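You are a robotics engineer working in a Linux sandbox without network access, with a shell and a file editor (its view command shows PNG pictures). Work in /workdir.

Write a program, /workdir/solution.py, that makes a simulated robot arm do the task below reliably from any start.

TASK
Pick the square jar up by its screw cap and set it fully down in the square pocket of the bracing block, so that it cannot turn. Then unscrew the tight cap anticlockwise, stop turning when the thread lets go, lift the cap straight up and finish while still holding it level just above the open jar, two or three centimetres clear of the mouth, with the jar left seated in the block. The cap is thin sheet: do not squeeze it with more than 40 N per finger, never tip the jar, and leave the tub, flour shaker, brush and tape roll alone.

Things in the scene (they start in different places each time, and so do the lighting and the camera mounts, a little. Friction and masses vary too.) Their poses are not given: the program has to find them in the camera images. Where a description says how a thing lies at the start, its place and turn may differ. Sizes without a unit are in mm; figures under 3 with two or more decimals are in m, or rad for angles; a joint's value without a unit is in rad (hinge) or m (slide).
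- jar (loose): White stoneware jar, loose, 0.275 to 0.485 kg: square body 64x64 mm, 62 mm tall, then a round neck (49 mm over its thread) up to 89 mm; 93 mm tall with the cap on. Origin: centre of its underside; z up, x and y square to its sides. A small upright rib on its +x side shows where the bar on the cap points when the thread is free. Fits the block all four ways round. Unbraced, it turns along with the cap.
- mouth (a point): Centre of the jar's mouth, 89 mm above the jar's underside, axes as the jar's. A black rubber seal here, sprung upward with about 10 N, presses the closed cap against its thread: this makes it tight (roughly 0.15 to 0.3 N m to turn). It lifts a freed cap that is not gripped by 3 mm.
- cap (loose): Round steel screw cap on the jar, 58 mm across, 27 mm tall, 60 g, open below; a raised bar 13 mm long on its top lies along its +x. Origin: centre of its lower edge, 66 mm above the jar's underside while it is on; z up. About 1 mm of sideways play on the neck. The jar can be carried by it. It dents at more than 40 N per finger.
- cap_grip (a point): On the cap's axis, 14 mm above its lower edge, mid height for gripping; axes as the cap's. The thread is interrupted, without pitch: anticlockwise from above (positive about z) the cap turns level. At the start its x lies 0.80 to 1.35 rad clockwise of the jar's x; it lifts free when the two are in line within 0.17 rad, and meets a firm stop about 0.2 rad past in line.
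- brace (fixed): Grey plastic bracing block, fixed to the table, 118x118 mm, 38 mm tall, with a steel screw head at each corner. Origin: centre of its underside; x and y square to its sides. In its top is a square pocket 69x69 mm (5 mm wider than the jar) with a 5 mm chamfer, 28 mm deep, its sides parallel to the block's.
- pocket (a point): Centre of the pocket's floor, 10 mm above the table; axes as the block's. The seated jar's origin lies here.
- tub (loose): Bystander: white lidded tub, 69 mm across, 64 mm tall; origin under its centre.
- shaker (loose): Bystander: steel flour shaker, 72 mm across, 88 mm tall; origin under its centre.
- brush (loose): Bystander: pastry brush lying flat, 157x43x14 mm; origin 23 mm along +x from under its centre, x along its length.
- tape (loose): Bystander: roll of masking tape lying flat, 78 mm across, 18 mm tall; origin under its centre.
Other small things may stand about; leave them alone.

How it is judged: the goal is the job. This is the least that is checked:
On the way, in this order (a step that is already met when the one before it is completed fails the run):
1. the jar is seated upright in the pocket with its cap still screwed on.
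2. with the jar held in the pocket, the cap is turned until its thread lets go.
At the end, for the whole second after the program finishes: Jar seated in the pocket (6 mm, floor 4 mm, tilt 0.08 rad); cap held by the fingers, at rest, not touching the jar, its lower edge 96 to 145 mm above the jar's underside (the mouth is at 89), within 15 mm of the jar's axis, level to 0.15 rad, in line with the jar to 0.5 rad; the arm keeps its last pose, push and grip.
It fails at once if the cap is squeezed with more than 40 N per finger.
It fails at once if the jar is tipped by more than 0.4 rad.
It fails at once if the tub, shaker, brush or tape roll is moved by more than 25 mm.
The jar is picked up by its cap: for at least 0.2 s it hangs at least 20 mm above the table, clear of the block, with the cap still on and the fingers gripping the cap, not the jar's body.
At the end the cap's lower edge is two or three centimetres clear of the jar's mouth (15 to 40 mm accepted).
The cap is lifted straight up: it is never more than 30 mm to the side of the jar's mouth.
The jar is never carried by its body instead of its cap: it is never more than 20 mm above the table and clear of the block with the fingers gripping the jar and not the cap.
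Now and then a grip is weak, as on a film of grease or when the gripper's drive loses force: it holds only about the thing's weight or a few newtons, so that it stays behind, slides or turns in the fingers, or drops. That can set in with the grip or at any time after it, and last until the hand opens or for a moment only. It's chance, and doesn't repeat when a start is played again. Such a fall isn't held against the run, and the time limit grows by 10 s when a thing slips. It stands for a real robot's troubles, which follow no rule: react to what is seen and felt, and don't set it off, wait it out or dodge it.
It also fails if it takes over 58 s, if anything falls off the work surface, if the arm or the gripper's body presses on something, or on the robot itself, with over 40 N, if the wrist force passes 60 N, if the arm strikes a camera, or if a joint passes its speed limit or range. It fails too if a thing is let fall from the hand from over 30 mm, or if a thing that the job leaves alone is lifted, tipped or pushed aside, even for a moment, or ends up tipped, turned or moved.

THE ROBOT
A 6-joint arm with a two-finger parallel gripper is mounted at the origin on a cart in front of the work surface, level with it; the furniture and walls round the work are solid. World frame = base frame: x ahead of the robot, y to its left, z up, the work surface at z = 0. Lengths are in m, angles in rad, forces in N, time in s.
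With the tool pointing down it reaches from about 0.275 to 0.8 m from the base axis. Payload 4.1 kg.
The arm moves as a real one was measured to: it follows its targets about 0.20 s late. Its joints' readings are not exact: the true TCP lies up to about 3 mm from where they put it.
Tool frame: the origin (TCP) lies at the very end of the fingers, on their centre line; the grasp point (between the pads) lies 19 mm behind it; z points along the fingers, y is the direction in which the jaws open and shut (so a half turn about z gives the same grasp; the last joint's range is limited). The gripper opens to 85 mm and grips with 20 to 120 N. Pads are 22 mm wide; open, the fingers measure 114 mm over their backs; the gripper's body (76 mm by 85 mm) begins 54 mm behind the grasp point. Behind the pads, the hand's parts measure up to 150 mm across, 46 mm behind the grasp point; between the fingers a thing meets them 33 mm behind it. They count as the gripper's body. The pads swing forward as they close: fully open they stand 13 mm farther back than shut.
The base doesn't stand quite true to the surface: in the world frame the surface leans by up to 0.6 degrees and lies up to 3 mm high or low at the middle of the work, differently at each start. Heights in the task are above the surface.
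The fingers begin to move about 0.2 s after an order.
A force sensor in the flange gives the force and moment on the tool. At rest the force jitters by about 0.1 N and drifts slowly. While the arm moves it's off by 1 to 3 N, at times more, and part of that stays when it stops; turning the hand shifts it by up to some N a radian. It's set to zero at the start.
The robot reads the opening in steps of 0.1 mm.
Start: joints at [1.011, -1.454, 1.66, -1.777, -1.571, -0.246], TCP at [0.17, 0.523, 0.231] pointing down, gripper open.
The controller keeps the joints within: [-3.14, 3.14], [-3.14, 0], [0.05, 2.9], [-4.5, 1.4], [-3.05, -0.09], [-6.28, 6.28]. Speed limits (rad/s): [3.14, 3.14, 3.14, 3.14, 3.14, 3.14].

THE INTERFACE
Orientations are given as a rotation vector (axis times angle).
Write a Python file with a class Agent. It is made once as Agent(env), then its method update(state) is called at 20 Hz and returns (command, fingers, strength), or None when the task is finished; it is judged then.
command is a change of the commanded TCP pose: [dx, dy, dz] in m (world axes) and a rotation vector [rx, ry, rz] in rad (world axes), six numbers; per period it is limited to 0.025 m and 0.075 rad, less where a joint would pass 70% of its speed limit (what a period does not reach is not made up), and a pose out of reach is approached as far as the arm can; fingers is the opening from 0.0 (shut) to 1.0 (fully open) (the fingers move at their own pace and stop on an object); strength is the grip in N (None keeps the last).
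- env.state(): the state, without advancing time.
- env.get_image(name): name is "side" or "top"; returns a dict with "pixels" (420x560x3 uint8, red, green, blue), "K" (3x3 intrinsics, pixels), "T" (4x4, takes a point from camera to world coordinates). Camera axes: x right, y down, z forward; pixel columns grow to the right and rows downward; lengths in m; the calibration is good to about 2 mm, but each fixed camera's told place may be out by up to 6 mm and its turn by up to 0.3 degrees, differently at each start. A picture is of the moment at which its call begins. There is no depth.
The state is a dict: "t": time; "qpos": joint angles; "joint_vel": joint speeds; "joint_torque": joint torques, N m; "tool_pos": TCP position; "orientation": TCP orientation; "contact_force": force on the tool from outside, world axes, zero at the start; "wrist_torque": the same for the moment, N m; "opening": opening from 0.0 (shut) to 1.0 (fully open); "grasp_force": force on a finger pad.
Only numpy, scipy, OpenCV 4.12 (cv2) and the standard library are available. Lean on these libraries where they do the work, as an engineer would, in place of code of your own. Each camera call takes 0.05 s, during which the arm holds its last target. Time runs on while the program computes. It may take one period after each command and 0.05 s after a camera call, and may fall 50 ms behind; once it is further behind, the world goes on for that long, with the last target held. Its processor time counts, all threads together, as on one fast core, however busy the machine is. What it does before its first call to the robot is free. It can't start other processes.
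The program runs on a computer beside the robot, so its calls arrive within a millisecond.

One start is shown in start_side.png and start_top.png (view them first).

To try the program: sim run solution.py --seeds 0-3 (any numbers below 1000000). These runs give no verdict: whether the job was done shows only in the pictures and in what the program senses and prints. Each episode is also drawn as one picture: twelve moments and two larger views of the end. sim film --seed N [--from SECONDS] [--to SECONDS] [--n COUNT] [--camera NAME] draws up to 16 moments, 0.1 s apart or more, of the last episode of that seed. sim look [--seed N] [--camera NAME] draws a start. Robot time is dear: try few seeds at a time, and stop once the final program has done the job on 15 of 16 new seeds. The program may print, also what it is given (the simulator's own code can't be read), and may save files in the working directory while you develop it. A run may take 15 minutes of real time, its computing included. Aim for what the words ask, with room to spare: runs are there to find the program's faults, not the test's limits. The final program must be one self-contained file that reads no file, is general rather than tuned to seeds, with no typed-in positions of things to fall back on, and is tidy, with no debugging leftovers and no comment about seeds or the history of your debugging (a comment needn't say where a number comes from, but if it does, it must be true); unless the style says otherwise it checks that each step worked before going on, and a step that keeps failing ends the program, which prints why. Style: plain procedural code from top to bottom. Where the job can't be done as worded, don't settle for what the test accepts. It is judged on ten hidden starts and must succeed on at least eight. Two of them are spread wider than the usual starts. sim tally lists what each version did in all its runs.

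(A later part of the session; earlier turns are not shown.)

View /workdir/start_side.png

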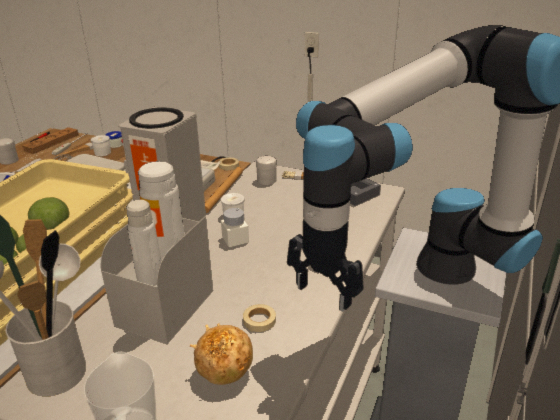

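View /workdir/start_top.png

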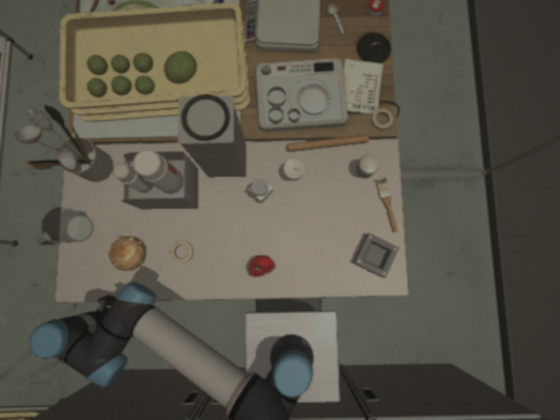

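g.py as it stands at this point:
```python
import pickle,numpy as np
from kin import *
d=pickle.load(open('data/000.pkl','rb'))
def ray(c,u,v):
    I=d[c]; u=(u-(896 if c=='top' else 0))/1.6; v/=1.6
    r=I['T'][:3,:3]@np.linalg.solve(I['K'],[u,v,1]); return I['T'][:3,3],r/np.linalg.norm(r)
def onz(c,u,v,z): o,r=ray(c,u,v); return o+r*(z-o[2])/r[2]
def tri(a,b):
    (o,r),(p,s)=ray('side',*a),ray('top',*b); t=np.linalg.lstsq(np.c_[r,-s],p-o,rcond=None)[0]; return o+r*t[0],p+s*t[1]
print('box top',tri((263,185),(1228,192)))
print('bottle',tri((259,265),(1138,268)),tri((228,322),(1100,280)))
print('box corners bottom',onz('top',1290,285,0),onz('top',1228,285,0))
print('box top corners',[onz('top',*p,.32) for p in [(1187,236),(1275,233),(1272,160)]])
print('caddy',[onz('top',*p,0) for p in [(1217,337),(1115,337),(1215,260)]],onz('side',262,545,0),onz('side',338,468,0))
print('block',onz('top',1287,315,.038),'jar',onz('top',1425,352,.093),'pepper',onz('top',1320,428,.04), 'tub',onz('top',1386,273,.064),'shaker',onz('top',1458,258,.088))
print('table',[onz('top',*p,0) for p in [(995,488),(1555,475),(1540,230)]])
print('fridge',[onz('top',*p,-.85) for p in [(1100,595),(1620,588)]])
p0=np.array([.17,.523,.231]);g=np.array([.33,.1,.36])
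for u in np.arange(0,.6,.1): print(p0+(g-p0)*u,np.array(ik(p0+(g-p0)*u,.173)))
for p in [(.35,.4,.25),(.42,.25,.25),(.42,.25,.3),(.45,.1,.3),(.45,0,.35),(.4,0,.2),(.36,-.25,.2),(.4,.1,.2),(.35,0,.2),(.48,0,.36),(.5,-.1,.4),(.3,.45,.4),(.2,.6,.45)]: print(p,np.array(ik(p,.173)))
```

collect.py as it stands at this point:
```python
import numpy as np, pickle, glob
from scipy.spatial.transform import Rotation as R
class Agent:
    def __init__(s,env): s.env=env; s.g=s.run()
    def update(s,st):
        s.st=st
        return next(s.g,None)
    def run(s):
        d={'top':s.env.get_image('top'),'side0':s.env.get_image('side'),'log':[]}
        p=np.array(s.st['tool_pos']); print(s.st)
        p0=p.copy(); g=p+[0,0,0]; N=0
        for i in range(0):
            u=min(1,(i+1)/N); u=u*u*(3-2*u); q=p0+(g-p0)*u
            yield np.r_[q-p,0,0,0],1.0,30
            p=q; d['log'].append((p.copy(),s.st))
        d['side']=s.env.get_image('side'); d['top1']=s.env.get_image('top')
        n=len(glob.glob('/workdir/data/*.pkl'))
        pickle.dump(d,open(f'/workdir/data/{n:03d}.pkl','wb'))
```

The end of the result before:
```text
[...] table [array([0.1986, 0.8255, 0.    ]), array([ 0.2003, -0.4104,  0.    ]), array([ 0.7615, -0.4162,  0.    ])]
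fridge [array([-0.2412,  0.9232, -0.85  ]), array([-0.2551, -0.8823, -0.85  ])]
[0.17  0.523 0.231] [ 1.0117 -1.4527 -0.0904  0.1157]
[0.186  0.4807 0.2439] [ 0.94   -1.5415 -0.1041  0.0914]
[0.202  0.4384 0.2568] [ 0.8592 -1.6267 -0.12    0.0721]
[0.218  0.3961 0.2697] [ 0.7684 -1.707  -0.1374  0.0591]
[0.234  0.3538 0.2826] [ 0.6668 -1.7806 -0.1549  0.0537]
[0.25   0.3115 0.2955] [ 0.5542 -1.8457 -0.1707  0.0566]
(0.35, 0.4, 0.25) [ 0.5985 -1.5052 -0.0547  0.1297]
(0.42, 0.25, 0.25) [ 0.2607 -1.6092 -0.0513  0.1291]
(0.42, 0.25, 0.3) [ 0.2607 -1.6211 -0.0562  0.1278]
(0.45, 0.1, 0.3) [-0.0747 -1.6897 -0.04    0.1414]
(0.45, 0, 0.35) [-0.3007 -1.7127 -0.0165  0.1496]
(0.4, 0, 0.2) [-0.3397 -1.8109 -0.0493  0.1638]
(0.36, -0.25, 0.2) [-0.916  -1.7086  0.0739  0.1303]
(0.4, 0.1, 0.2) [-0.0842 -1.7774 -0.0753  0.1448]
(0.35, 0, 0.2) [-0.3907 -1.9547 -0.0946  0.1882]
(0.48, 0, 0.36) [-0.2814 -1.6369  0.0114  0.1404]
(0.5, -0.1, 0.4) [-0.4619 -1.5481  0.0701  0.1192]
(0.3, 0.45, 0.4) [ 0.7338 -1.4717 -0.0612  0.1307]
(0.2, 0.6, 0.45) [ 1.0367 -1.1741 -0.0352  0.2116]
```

```bash
cd /workdir; rm data/*; sed -i 's/g=p+\[0,0,0\]; N=0/g=np.array([0.35,0.37,0.48]); N=22/; s/range(0)/range(N+7)/; s/; print(s.st)//' collect.py; sim run collect.py --seeds 14; python3 -c "
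import pickle,numpy as np,cv2
np.set_printoptions(precision=4,suppress=True,linewidth=200)
d=pickle.load(open('data/000.pkl','rb'))
for p,s in d['log']: print(round(s['t'],3),p,np.array(s['tool_pos']),np.array(s['contact_force']),np.array(s['wrist_torque']))
cv2.imwrite('v.png',cv2.resize(np.hstack([d['side']['pixels'],d['top1']['pixels']])[...,::-1],None,fx=1.6,fy=1.6))
"
```

View /workdir/v.png

```text
seed 14: ran (2.95 s)
  peaks (forces smoothed over 0.04 s; joint_speed as a share of its limit): {'wrist_N': 1.49, 'joint_speed': 0.28}
seed 14 drawn, picture: /workdir/pics/film_3_14.png
1 run
0.15 [0.1708 0.5222 0.2328] [0.1697 0.5231 0.2313] [ 0.0431  0.1295 -0.2556] [ 0.0228  0.0103 -0.0067]
0.2 [0.174  0.5196 0.2371] [0.1699 0.523  0.2314] [ 0.2506  0.3317 -0.6429] [ 0.0311  0.0326 -0.0164]
0.25 [0.1789 0.5154 0.2439] [0.1704 0.5225 0.2321] [-0.507   0.075  -1.0312] [0.0573 0.0332 0.0116]
0.3 [0.1855 0.5098 0.253 ] [0.1717 0.5213 0.234 ] [-0.4832  0.4257 -1.2437] [0.0597 0.0639 0.0119]
0.35 [0.1935 0.503  0.264 ] [0.1744 0.5191 0.2375] [ 0.5703 -0.2172 -1.0055] [0.0862 0.0933 0.0184]
0.4 [0.2027 0.4952 0.2767] [0.1784 0.5158 0.243 ] [-1.9191  2.0485 -1.5149] [ 0.0788  0.0893 -0.0085]
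0.45 [0.2129 0.4865 0.2908] [0.1839 0.5114 0.2504] [-0.92    1.4653 -0.3417] [ 0.05    0.0879 -0.0164]
0.5 [0.2239 0.4771 0.306 ] [0.1908 0.5059 0.2597] [-2.0347  3.1512 -2.3276] [ 0.0641  0.0641 -0.0108]
0.55 [0.2356 0.4672 0.3221] [0.1989 0.4994 0.2707] [ 0.661   1.4338 -2.6314] [ 0.0484  0.0428 -0.0115]
0.6 [0.2476 0.457  0.3387] [0.2083 0.4919 0.2832] [-2.0394 -0.0971 -1.8512] [ 0.0474  0.0458 -0.0135]
0.65 [0.2599 0.4466 0.3557] [0.2185 0.4838 0.297 ] [-2.3556  1.6871 -0.0627] [ 0.0409  0.0445 -0.0029]
0.7 [0.2721 0.4362 0.3726] [0.2295 0.4749 0.3118] [-1.7247  1.795  -2.2167] [ 0.0243  0.0193 -0.0151]
0.75 [0.2842 0.4259 0.3892] [0.241  0.4656 0.3274] [-1.3825  1.8338 -0.7358] [ 0.0266  0.0289 -0.0176]
0.8 [0.2958 0.416  0.4053] [0.2528 0.4559 0.3435] [-0.0832  0.8927  1.0264] [ 0.0162 -0.0099 -0.0244]
0.85 [0.3069 0.4066 0.4205] [0.2647 0.446  0.3598] [-0.5484  0.1223 -0.07  ] [ 0.0063 -0.0152 -0.0003]
0.9 [0.3171 0.398  0.4346] [0.2765 0.4361 0.376 ] [ 0.1643  1.2285 -2.2988] [-0.0217 -0.0348 -0.0096]
0.95 [0.3263 0.3901 0.4473] [0.2881 0.4263 0.3919] [0.375  1.7819 0.2595] [-0.0211 -0.051  -0.0045]
1.0 [0.3343 0.3833 0.4583] [0.2991 0.4169 0.4072] [0.1194 2.1342 0.058 ] [-0.0408 -0.0621 -0.0008]
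1.05 [0.3409 0.3778 0.4674] [0.3093 0.408  0.4216] [ 0.6264 -0.609  -0.0329] [-0.0414 -0.064  -0.0174]
1.1 [0.3458 0.3736 0.4742] [0.3187 0.3997 0.4348] [ 0.3647 -0.0116  1.5361] [-0.0786 -0.0755  0.002 ]
1.15 [0.3489 0.3709 0.4785] [0.327  0.3923 0.4464] [-0.6362 -1.2422 -0.1207] [-0.0546 -0.096  -0.0089]
1.2 [0.35 0.37 0.48] [0.3339 0.3859 0.4564] [-1.4069 -0.6092  0.6129] [-0.0992 -0.1204 -0.0204]
1.25 [0.35 0.37 0.48] [0.3394 0.3808 0.4642] [-0.5714  0.6031  0.0698] [-0.1162 -0.1136 -0.0095]
1.3 [0.35 0.37 0.48] [0.3434 0.377  0.4699] [ 1.1966 -0.6266 -1.0396] [-0.0877 -0.0985 -0.0461]
1.35 [0.35 0.37 0.48] [0.3459 0.3744 0.4738] [-0.3078  0.2122 -0.12  ] [-0.0562 -0.0763 -0.0198]
1.4 [0.35 0.37 0.48] [0.3475 0.3727 0.4761] [-0.6686 -0.3571 -0.2583] [-0.0438 -0.0713 -0.0053]
1.45 [0.35 0.37 0.48] [0.3485 0.3717 0.4776] [ 0.2276 -0.3045  0.0875] [-0.0316 -0.0428 -0.0036]
1.5 [0.35 0.37 0.48] [0.3491 0.371  0.4785] [-0.183  -0.3611 -0.5147] [-0.0391 -0.0267  0.0108]
1.55 [0.35 0.37 0.48] [0.3495 0.3706 0.4791] [-0.2521  0.4386 -1.1847] [-0.0273 -0.0177  0.006 ]
```

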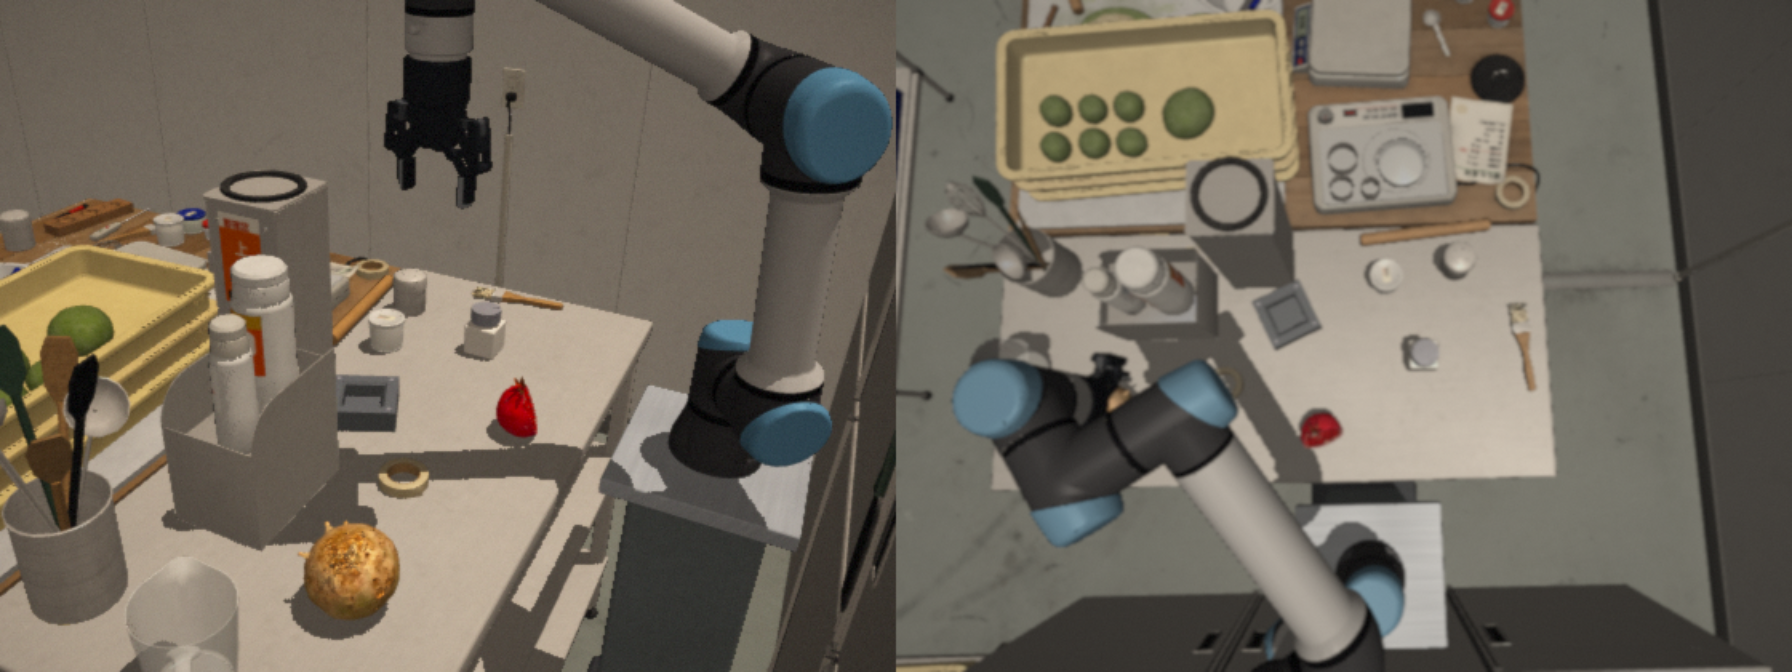

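```bash
cd /workdir; sed -i 's/\[0.35,0.37,0.48\]/[0.29,0.43,0.50]/' collect.py; for s in 1 2 3 4 6 7 9 11 15 16 17 20 23 24; do sim run collect.py --seeds $s | head -1; done; python3 -c "
import pickle,numpy as np,cv2,glob
D=[pickle.load(open(f,'rb')) for f in sorted(glob.glob('data/*.pkl'))]
ims=[cv2.resize(d['side']['pixels'][150:320,180:410,::-1],None,fx=2,fy=2,interpolation=cv2.INTER_CUBIC) for d in D]; ims+=[ims[0]*0]
cv2.imwrite('v.png',np.vstack([np.hstack(ims[i:i+4]) for i in range(0,16,4)]))
"
```

View /workdir/v.png

```text
seed 1: ran (2.95 s)
seed 2: ran (2.95 s)
seed 3: ran (2.95 s)
seed 4: ran (2.95 s)
seed 6: ran (2.95 s)
seed 7: ran (2.95 s)
seed 9: ran (2.95 s)
seed 11: ran (2.95 s)
seed 15: ran (2.95 s)
seed 16: ran (2.95 s)
seed 17: ran (2.95 s)
seed 20: ran (2.95 s)
seed 23: ran (2.95 s)
seed 24: ran (2.95 s)
```

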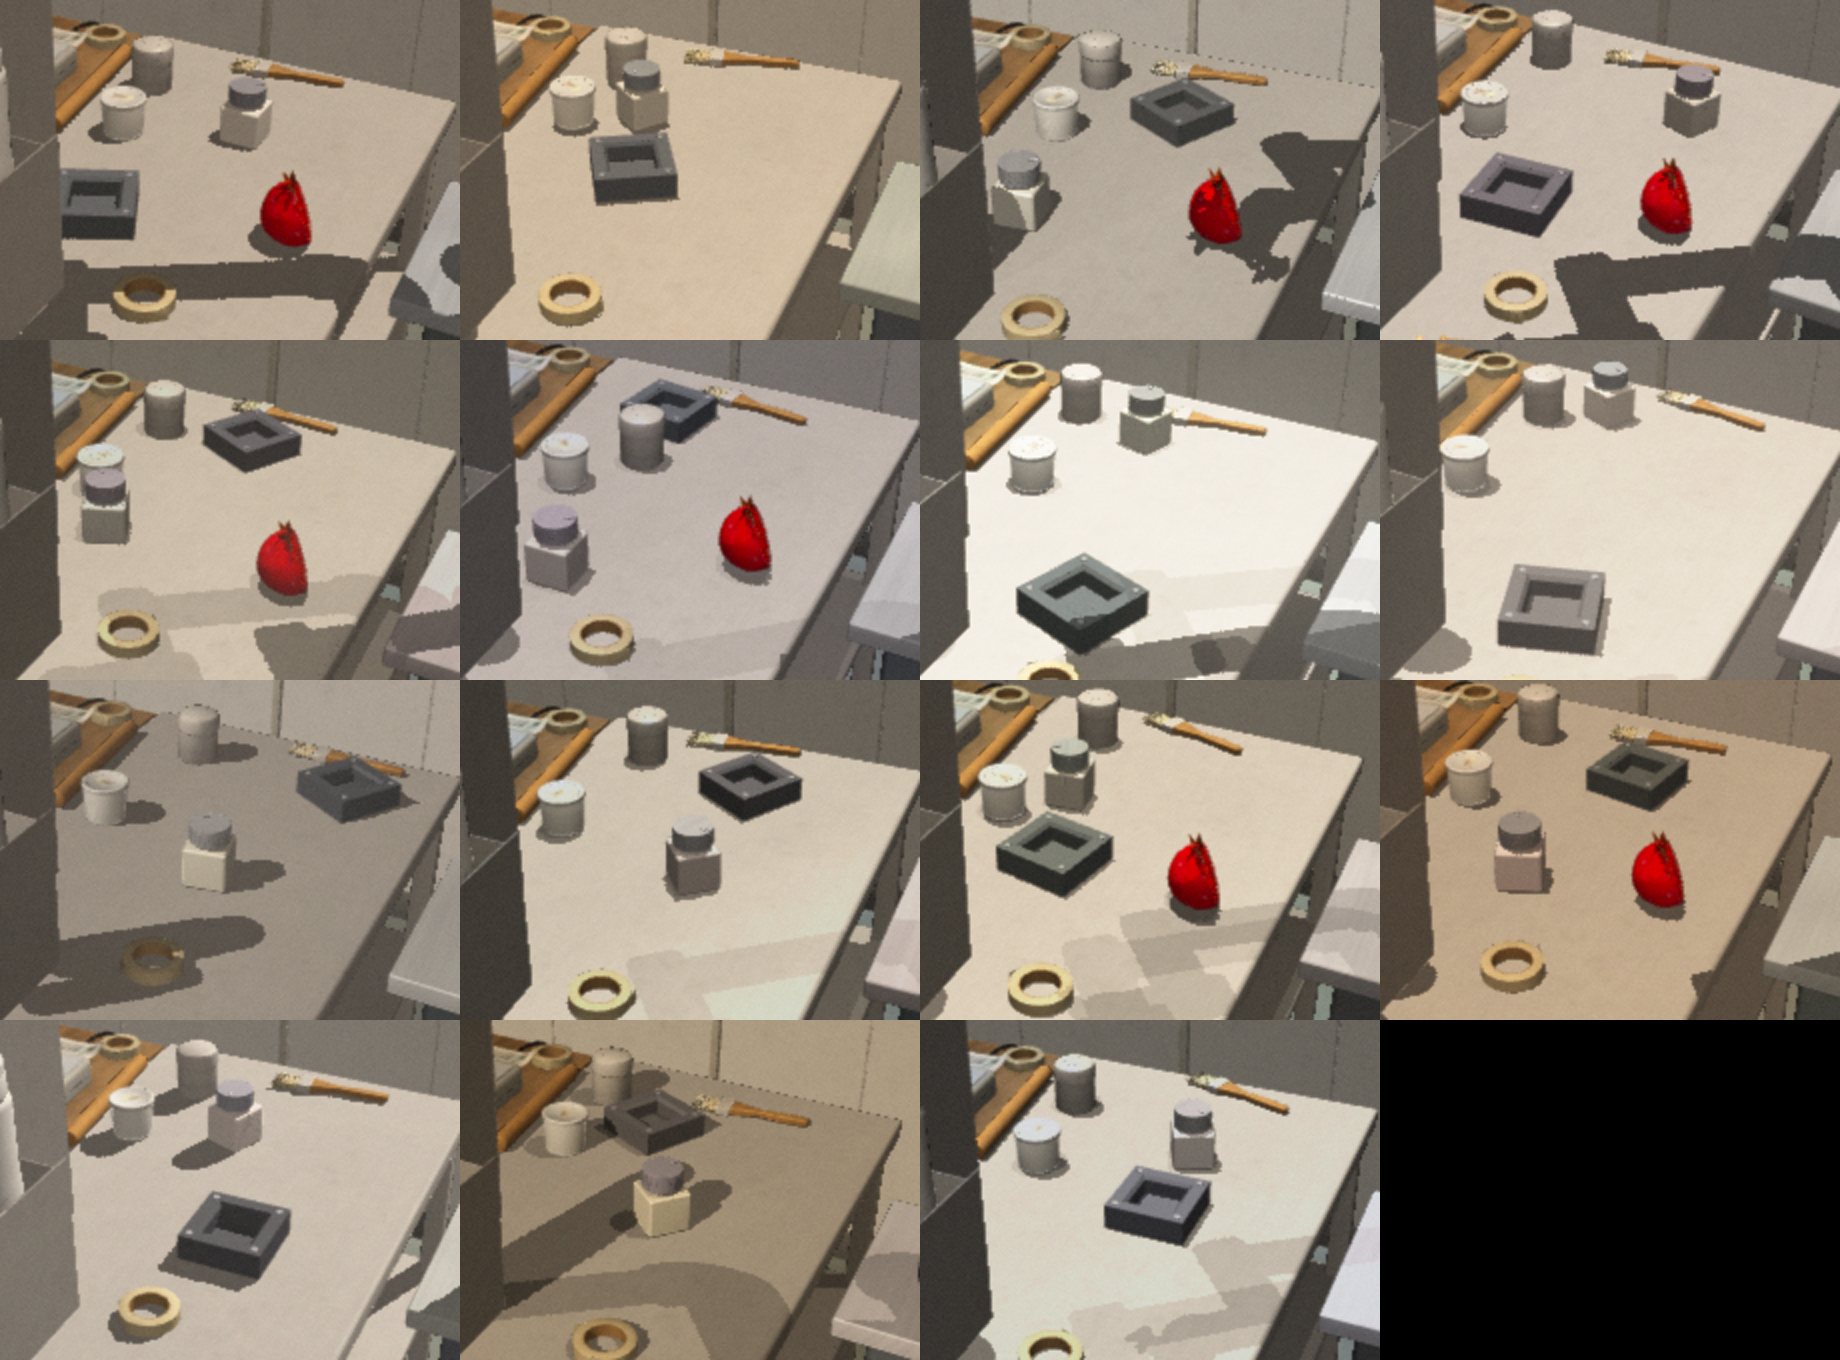

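```bash
cd /workdir; cat > vis.py <<'E'
import cv2
import numpy as np
from scipy import ndimage
from scipy.spatial.transform import Rotation

cv2.setNumThreads(1)

# Shapes are stacks of parts: (kind, half width, bottom, top). A "hole" is cut out of the rest.
CAP_WIDTH = 0.058
CAP_BOTTOM = 0.066
JAR_HEIGHT = 0.093
MOUTH_HEIGHT = 0.089
BLOCK_HEIGHT = 0.038
POCKET_FLOOR = 0.010
JAR_BODY = [("square", 0.032, 0.0, 0.062)]
CAP = [("round", CAP_WIDTH / 2, CAP_BOTTOM, JAR_HEIGHT)]
JAR = JAR_BODY + CAP
BLOCK = [("square", 0.059, 0.0, BLOCK_HEIGHT), ("hole", 0.0345, POCKET_FLOOR, 0.034)]
SHAKER = [("round", 0.036, 0.0, 0.088)]

# The table in front of the robot as a map: x by rows, y by columns.
MAP_CORNER = np.array([0.20, -0.48])
MAP_STEP = 0.003
MAP_SHAPE = (210, 310)
QUARTER = np.pi / 2


# ---------------------------------------------------------------- seeing

def unit(angle):
    return np.stack([np.cos(angle), np.sin(angle)], axis=-1)


def bearing(vector):
    return np.arctan2(vector[1], vector[0])


def wrap(angle, period):
    return (angle + period / 2) % period - period / 2


def project(view, points):
    """Pixel coordinates of world points."""
    local = (points - view["T"][:3, 3]) @ view["T"][:3, :3]
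    return (local / local[..., 2:] @ view["K"].T)[..., :2].astype(np.float32)


def edge_field(pixels):
    """Edge direction as (cos, sin) of its double angle, fading out at low contrast."""
    image = cv2.GaussianBlur(np.log(pixels.astype(np.float32) + 20), (0, 0), 0.7)
    gx = cv2.Sobel(image, cv2.CV_32F, 1, 0, scale=1 / 8)
    gy = cv2.Sobel(image, cv2.CV_32F, 0, 1, scale=1 / 8)
    xx, yy, xy = (gx * gx).mean(2), (gy * gy).mean(2), (gx * gy).mean(2)
    return np.dstack([xx - yy, 2 * xy]) / (xx + yy + 0.02 ** 2)[..., None]


def take_view(env, name):
    """A picture, averaged over two frames against noise, with its edges."""
    view = dict(env.get_image(name))
    view["pixels"] = (view["pixels"].astype(np.float32) + env.get_image(name)["pixels"]) / 2
    view["edges"] = edge_field(view["pixels"])
    return view


def table_map(view, height):
    """The picture redrawn on the map, true for things at the given height."""
    cells = np.moveaxis(np.indices(MAP_SHAPE), 0, -1) * MAP_STEP + MAP_CORNER
    points = np.dstack([cells, np.full(MAP_SHAPE, height)])
    return cv2.remap(view["pixels"], project(view, points), None, cv2.INTER_CUBIC,
                     borderMode=cv2.BORDER_REPLICATE).clip(0, 255)


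def rim(kind, half, yaw):
    """Points round a part, and the outward normal's angle at each."""
    if kind == "round":
        normals = np.arange(32) * 2 * np.pi / 32
        return half * unit(normals), normals
    normals = np.repeat(yaw + QUARTER * np.arange(4), 10)
    along = np.tile(np.linspace(-0.88, 0.88, 10), 4)[:, None]
    return half * (unit(normals) + along * unit(normals + QUARTER)), normals


def visible_edges(shape, yaw, eye):
    """Points and tangents of the shape's edges that are seen from `eye` (relative to the shape)."""
    points, tangents = [], []
    for kind, half, bottom, top in shape:
        ring, normals = rim(kind, half, yaw)
        for z in (bottom, top):
            points.append(np.c_[ring, np.full(len(ring), z)])
            tangents.append(np.c_[unit(normals + QUARTER), np.zeros(len(ring))])
        if np.hypot(*eye[:2]) > eye[2]:
            if kind == "round":
                posts = half * unit(bearing(eye) + np.array([QUARTER, -QUARTER]))
            else:
                posts = half * np.sqrt(2) * unit(yaw + QUARTER * (np.arange(4) + 0.5))
            for z in np.arange(bottom + 0.004, top - 0.002, 0.005):
                points.append(np.c_[posts, np.full(len(posts), z)])
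                tangents.append(np.tile([0, 0, 1], (len(posts), 1)))
    points, tangents = np.vstack(points), np.vstack(tangents)

    rays = points[:, None] + np.geomspace(0.002, 0.12, 14)[:, None] * eye / np.linalg.norm(eye)
    square = np.abs(rays[..., :2] @ unit(np.array([yaw, yaw + QUARTER])).T).max(-1)
    blocked = np.zeros(square.shape, bool)
    for kind, half, bottom, top in shape:
        if kind == "hole":
            blocked &= ~((square < half + np.maximum(rays[..., 2] - top, 0)) & (rays[..., 2] > bottom))
        else:
            reach = square if kind == "square" else np.hypot(rays[..., 0], rays[..., 1])
            blocked |= (reach < half - 1e-4) & (rays[..., 2] > bottom) & (rays[..., 2] < top)
    seen = ~blocked.any(1)
    return points[seen], tangents[seen]


def match(view, shape, yaw, places):
    """How well the shape's edges fit the picture (0 to 1) at each of some nearby places."""
    middle = places.mean(0)
    points, tangents = visible_edges(shape, yaw, view["T"][:3, 3] - middle)
    pixels = project(view, middle + points)
    along = project(view, middle + points + 0.002 * tangents) - pixels
    expected = -unit(2 * bearing(along.T))
    centre = points.mean(0)
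    shifts = project(view, places + centre) - project(view, middle + centre)
    found = cv2.remap(view["edges"], pixels + shifts[:, None], None, cv2.INTER_LINEAR)
    return found.reshape(len(places), -1) @ expected.ravel() / len(points)


def fit(views, shape, places, yaws, reach, step):
    """Best common yaw, and best place in each view since the cameras disagree a little."""
    span = np.arange(-reach, reach + step / 2, step)
    grid = np.stack(np.meshgrid(span, span, [0.0]), -1).reshape(-1, 3)
    scores = np.array([[match(view, shape, yaw, place + grid) for view, place in zip(views, places)]
                       for yaw in yaws])
    best = scores.max(2).sum(1).argmax()
    return scores[best].max(1).mean(), places + grid[scores[best].argmax(1)], yaws[best]


def candidates(top, shape, yaws, count):
    """Map places where the top view looks most like the upper rims of the shape."""
    fields = [edge_field(table_map(top, part[3])) for part in shape]
    scores = np.zeros((len(yaws),) + MAP_SHAPE, np.float32)
    for score, yaw in zip(scores, yaws):
        for field, (kind, half, _, _) in zip(fields, shape):
            ring, normals = rim(kind, half, yaw)
            padded = np.pad(field, ((30, 30), (30, 30), (0, 0)))
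            kernel = np.zeros((61, 61, 2), np.float32)
            rows, columns = np.round(ring / MAP_STEP + 30).astype(int).T
            kernel[rows, columns] = unit(2 * (QUARTER - normals))
            score += cv2.matchTemplate(padded, kernel, cv2.TM_CCORR)
    best = scores.max(0)
    peaks = np.argwhere(best == ndimage.maximum_filter(best, 15))
    peaks = peaks[np.argsort(-best[tuple(peaks.T)])[:count]]
    return peaks * MAP_STEP + MAP_CORNER


def find(views, shape):
    """Place (x, y), yaw and match of a shape standing on the table."""
    yaws = np.arange(0, QUARTER, QUARTER / 12) if shape[0][0] == "square" else np.zeros(1)
    fits = [fit(views, shape, np.array([[x, y, 0.0]] * 2), yaws, 0.024, 0.003)
            for x, y in candidates(views[0], shape, yaws, 8)]
    print(np.round([f[0] for f in fits],2))
    _, places, yaw = max(fits, key=lambda result: result[0])
    score, (from_top, from_side), yaw = fit(views, shape, places, yaw + np.linspace(-0.12, 0.12, 25), 0.005, 0.0005)
    # The side camera judges well only across its line of sight.
    across = unit(bearing(from_top - views[1]["T"][:3, 3]) + QUARTER)
    return from_top[:2] + across * (across @ (from_side - from_top)[:2]) / 2, yaw, score, (from_top, from_side)
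E
cat > tv.py <<'E'
from vis import *
import pickle,glob,time
np.set_printoptions(precision=4,suppress=True,linewidth=200)
rows=[]
for f in sorted(glob.glob('data/*.pkl')):
    d=pickle.load(open(f,'rb')); V=[]
    for k in ('top1','side'):
        v=dict(d[k]); v['pixels']=v['pixels'].astype(np.float32); v['edges']=edge_field(v['pixels']); V.append(v)
    row=[]
    for n,sh in (('jar',JAR),('block',BLOCK),('shaker',SHAKER)):
        t=time.process_time(); p,yaw,sc,pl=find(V,sh); t=time.process_time()-t
        ys=[fit([V[i]],sh,np.array([pl[i]]),yaw+np.linspace(-.15,.15,31),.003,.0005) for i in (0,1)]
        print(f[-7:-4],n,p,'r %.3f yaw %.2f sc %.2f t %.2f'%(np.hypot(*p),yaw,sc,t),(pl[1]-pl[0])[:2]*1000,[(round(float(y[0]),2),round(float(y[2]-yaw),2)) for y in ys])
        for v,q in zip(V,pl):
            pts,_=visible_edges(sh,yaw,v['T'][:3,3]-q); px=project(v,q+pts); c=np.round(px.mean(0)).astype(int)
            im=cv2.resize(cv2.getRectSubPix(v['pixels'].astype(np.uint8),(60,60),tuple(map(float,c))),None,fx=4,fy=4,interpolation=cv2.INTER_CUBIC)[...,::-1].copy()
            for u in (px-c+30)*4-.5: cv2.circle(im,tuple(np.round(u).astype(int)),1,(0,0,255),-1)
            row.append(im)
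    rows.append(np.hstack(row))
cv2.imwrite('v.png',np.vstack(rows[:8])); cv2.imwrite('v2.png',np.vstack(rows[8:15]))
E
OMP_NUM_THREADS=1 OPENBLAS_NUM_THREADS=1 python3 tv.py
```

View /workdir/v.png

View /workdir/v2.png

```text
[0.39 0.42 0.53 0.27 0.51 0.41 0.28 0.19]
000 jar [ 0.475  -0.1274] r 0.492 yaw -0.02 sc 0.55 t 1.38 [1.  6.5] [(0.48, -0.05), (0.62, 0.02)]
[0.7  0.29 0.21 0.26 0.22 0.23 0.2  0.19]
000 block [0.5705 0.174 ] r 0.596 yaw 0.43 sc 0.74 t 1.39 [9.  0.5] [(0.76, 0.0), (0.72, 0.0)]
[0.54 0.46 0.57 0.35 0.34 0.49 0.32 0.31]
000 shaker [ 0.6809 -0.2056] r 0.711 yaw -0.12 sc 0.60 t 0.21 [ 1.  -2.5] [(0.6, -0.15), (0.6, -0.15)]
[0.43 0.34 0.52 0.31 0.48 0.4  0.48 0.14]
001 jar [ 0.6282 -0.2276] r 0.668 yaw 0.49 sc 0.53 t 1.38 [-6. 11.] [(0.54, 0.1), (0.52, 0.0)]
[0.79 0.32 0.23 0.25 0.23 0.22 0.24 0.24]
001 block [0.4844 0.0566] r 0.488 yaw 0.53 sc 0.80 t 1.43 [  8. -10.] [(0.79, 0.0), (0.81, 0.0)]
[0.59 0.38 0.33 0.6  0.34 0.36 0.45 0.25]
001 shaker [ 0.62   -0.2138] r 0.656 yaw -0.12 sc 0.61 t 0.22 [ 8.5 -5. ] [(0.66, -0.15), (0.55, -0.15)]
[0.36 0.41 0.4  0.48 0.29 0.51 0.4  0.34]
002 jar [0.5824 0.1723] r 0.607 yaw 0.12 sc 0.52 t 1.51 [-2.5  6. ] [(0.51, 0.01), (0.52, -0.03)]
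[0.76 0.24 0.26 0.18 0.27 0.21 0.21 0.28]
002 block [ 0.4775 -0.1665] r 0.506 yaw 1.07 sc 0.77 t 1.42 [ 0.  14.5] [(0.74, 0.01), (0.81, 0.0)]
[0.53 0.43 0.43 0.58 0.3  0.42 0.28 0.34]
002 shaker [ 0.6597 -0.2504] r 0.706 yaw -0.12 sc 0.59 t 0.19 [-5.5 27.5] [(0.68, -0.15), (0.49, -0.15)]
[0.42 0.47 0.35 0.28 0.53 0.28 0.41 0.29]
003 jar [ 0.6782 -0.2612] r 0.727 yaw 0.44 sc 0.53 t 1.43 [-3.5  5. ] [(0.57, 0.13), (0.52, -0.01)]
[0.75 0.23 0.27 0.27 0.22 0.22 0.14 0.21]
003 block [0.5133 0.1486] r 0.534 yaw 0.10 sc 0.78 t 1.37 [6.  2.5] [(0.76, 0.0), (0.79, 0.0)]
[0.62 0.61 0.39 0.71 0.37 0.36 0.35 0.31]
003 shaker [ 0.683  -0.2598] r 0.731 yaw -0.12 sc 0.72 t 0.17 [-1.  -5.5] [(0.62, -0.15), (0.83, -0.15)]
[0.39 0.37 0.49 0.32 0.5  0.34 0.19 0.34]
004 jar [ 0.6658 -0.2318] r 0.705 yaw 0.54 sc 0.50 t 1.12 [-2.5 26.5] [(0.48, 0.01), (0.52, -0.01)]
[0.76 0.22 0.3  0.25 0.25 0.17 0.22 0.25]
004 block [ 0.5052 -0.2368] r 0.558 yaw 1.07 sc 0.78 t 1.22 [10.  -0.5] [(0.83, -0.01), (0.74, 0.01)]
[0.61 0.39 0.67 0.34 0.34 0.39 0.16 0.44]
004 shaker [ 0.665  -0.2347] r 0.705 yaw -0.12 sc 0.69 t 0.19 [ 2.5 17.5] [(0.61, -0.15), (0.77, -0.15)]
[0.35 0.34 0.49 0.49 0.33 0.33 0.12 0.25]
005 jar [0.3204 0.088 ] r 0.332 yaw 0.44 sc 0.50 t 1.44 [-7.  28.5] [(0.64, 0.02), (0.38, -0.1)]
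[0.65 0.22 0.23 0.23 0.23 0.2  0.23 0.14]
005 block [ 0.5806 -0.2215] r 0.621 yaw 1.42 sc 0.67 t 1.43 [ 9.5 -9.5] [(0.77, 0.01), (0.58, -0.01)]
[0.59 0.35 0.69 0.33 0.39 0.46 0.33 0.31]
005 shaker [ 0.5588 -0.0827] r 0.565 yaw -0.12 sc 0.70 t 0.17 [13.5  1.5] [(0.68, -0.15), (0.72, -0.15)]
[0.35 0.35 0.33 0.53 0.28 0.28 0.31 0.51]
006 jar [ 0.6825 -0.2582] r 0.730 yaw 0.45 sc 0.54 t 1.25 [-8.  17.5] [(0.55, -0.01), (0.53, 0.0)]
[0.72 0.22 0.31 0.2  0.2  0.23 0.27 0.26]
006 block [0.4202 0.2334] r 0.481 yaw 1.19 sc 0.74 t 1.32 [-1.   5.5] [(0.71, 0.0), (0.76, 0.0)]
[0.31 0.53 0.29 0.72 0.3  0.26 0.38 0.35]
006 shaker [ 0.6784 -0.2584] r 0.726 yaw -0.12 sc 0.72 t 0.21 [5.  9.5] [(0.62, -0.15), (0.83, -0.15)]
[0.41 0.36 0.35 0.46 0.28 0.31 0.35 0.2 ]
007 jar [ 0.687  -0.2147] r 0.720 yaw 0.54 sc 0.46 t 1.38 [-0.5  8. ] [(0.51, -0.12), (0.43, 0.01)]
[0.74 0.3  0.23 0.22 0.16 0.23 0.23 0.17]
007 block [0.4148 0.2594] r 0.489 yaw 0.34 sc 0.78 t 1.15 [-5.5 25. ] [(0.76, -0.02), (0.81, 0.0)]
[0.4  0.32 0.35 0.52 0.38 0.67 0.43 0.34]
007 shaker [ 0.6866 -0.2197] r 0.721 yaw -0.12 sc 0.69 t 0.20 [-20.5  42. ] [(0.65, -0.15), (0.73, -0.15)]
[0.35 0.35 0.31 0.32 0.39 0.31 0.34 0.25]
008 jar [ 0.6326 -0.2665] r 0.686 yaw 0.45 sc 0.41 t 1.03 [23.  1.] [(0.54, 0.15), (0.31, 0.0)]
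[0.66 0.2  0.23 0.28 0.24 0.17 0.27 0.2 ]
008 block [ 0.3508 -0.2517] r 0.432 yaw 1.00 sc 0.69 t 1.04 [15.5  5. ] [(0.68, 0.02), (0.7, 0.0)]
[0.31 0.34 0.46 0.35 0.53 0.31 0.3  0.3 ]
008 shaker [ 0.6288 -0.2706] r 0.685 yaw -0.12 sc 0.54 t 0.16 [20.  6.] [(0.67, -0.15), (0.42, -0.15)]
[0.36 0.51 0.25 0.3  0.28 0.5  0.15 0.3 ]
009 jar [0.4296 0.0421] r 0.432 yaw 0.71 sc 0.53 t 1.02 [-14.5   9.5] [(0.51, 0.01), (0.55, 0.0)]
[0.76 0.22 0.23 0.15 0.23 0.26 0.22 0.24]
009 block [ 0.4367 -0.2146] r 0.487 yaw 1.03 sc 0.78 t 0.95 [-4.5  1.5] [(0.77, 0.0), (0.78, -0.01)]
[0.31 0.32 0.35 0.71 0.39 0.51 0.41 0.14]
009 shaker [ 0.6461 -0.2781] r 0.703 yaw -0.12 sc 0.72 t 0.19 [-15.5  15. ] [(0.6, -0.15), (0.83, -0.15)]
[0.37 0.35 0.51 0.29 0.5  0.31 0.19 0.13]
010 jar [0.3182 0.0852] r 0.329 yaw 0.32 sc 0.53 t 1.14 [-1.  28.5] [(0.62, 0.15), (0.45, 0.0)]
[0.75 0.22 0.22 0.27 0.2  0.17 0.2  0.23]
010 block [0.5216 0.0931] r 0.530 yaw 1.39 sc 0.78 t 1.19 [16.  -1.5] [(0.78, 0.01), (0.78, -0.07)]
[0.6  0.35 0.33 0.4  0.67 0.32 0.59 0.6 ]
010 shaker [ 0.6234 -0.2679] r 0.679 yaw -0.12 sc 0.68 t 0.15 [ 23. -14.] [(0.65, -0.15), (0.72, -0.15)]
[0.42 0.36 0.52 0.49 0.3  0.17 0.39 0.26]
011 jar [0.3133 0.092 ] r 0.327 yaw 0.42 sc 0.53 t 1.13 [-7.5 29.5] [(0.63, -0.06), (0.42, 0.03)]
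[0.74 0.22 0.26 0.22 0.25 0.2  0.23 0.28]
011 block [ 0.447  -0.1664] r 0.477 yaw 1.40 sc 0.77 t 1.18 [ 10.5 -18.5] [(0.79, 0.02), (0.76, -0.02)]
[0.58 0.58 0.37 0.32 0.32 0.39 0.56 0.65]
011 shaker [ 0.6679 -0.2628] r 0.718 yaw -0.12 sc 0.67 t 0.18 [11.5 -6. ] [(0.61, -0.15), (0.73, -0.15)]
[0.32 0.36 0.32 0.3  0.29 0.35 0.36 0.49]
012 jar [ 0.6446 -0.2673] r 0.698 yaw 0.44 sc 0.51 t 1.21 [ 8. 12.] [(0.48, 0.14), (0.57, 0.0)]
[0.69 0.3  0.23 0.22 0.19 0.22 0.14 0.18]
012 block [0.4054 0.122 ] r 0.423 yaw 0.02 sc 0.70 t 1.26 [ 7. -3.] [(0.66, -0.03), (0.76, 0.02)]
[0.44 0.32 0.38 0.29 0.63 0.23 0.34 0.26]
012 shaker [ 0.6483 -0.2647] r 0.700 yaw -0.12 sc 0.63 t 0.15 [8.5 7. ] [(0.62, -0.15), (0.63, -0.15)]
[0.37 0.47 0.5  0.31 0.4  0.29 0.26 0.29]
013 jar [0.4344 0.0622] r 0.439 yaw 0.78 sc 0.50 t 1.25 [-3.   3.5] [(0.48, 0.07), (0.53, 0.0)]
[0.64 0.35 0.28 0.25 0.2  0.24 0.22 0.22]
013 block [ 0.5579 -0.1822] r 0.587 yaw 1.09 sc 0.68 t 1.15 [5.  4.5] [(0.67, 0.0), (0.69, 0.02)]
[0.43 0.46 0.49 0.24 0.33 0.31 0.34 0.24]
013 shaker [ 0.6757 -0.2601] r 0.724 yaw -0.12 sc 0.49 t 0.18 [-3.  14.5] [(0.66, -0.15), (0.32, -0.15)]
[0.47 0.33 0.33 0.34 0.15 0.46 0.29 0.22]
014 jar [0.4011 0.0367] r 0.403 yaw 0.00 sc 0.47 t 1.03 [-15.    3.5] [(0.67, 0.02), (0.27, -0.02)]
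[0.74 0.24 0.29 0.21 0.3  0.19 0.14 0.22]
014 block [0.413  0.0378] r 0.415 yaw 0.01 sc 0.75 t 1.06 [ 15.5 -12.5] [(0.72, 0.0), (0.79, -0.01)]
[0.36 0.47 0.41 0.31 0.41 0.68 0.48 0.29]
014 shaker [ 0.6767 -0.2229] r 0.712 yaw -0.12 sc 0.69 t 0.15 [  3. -10.] [(0.6, -0.15), (0.77, -0.15)]
```

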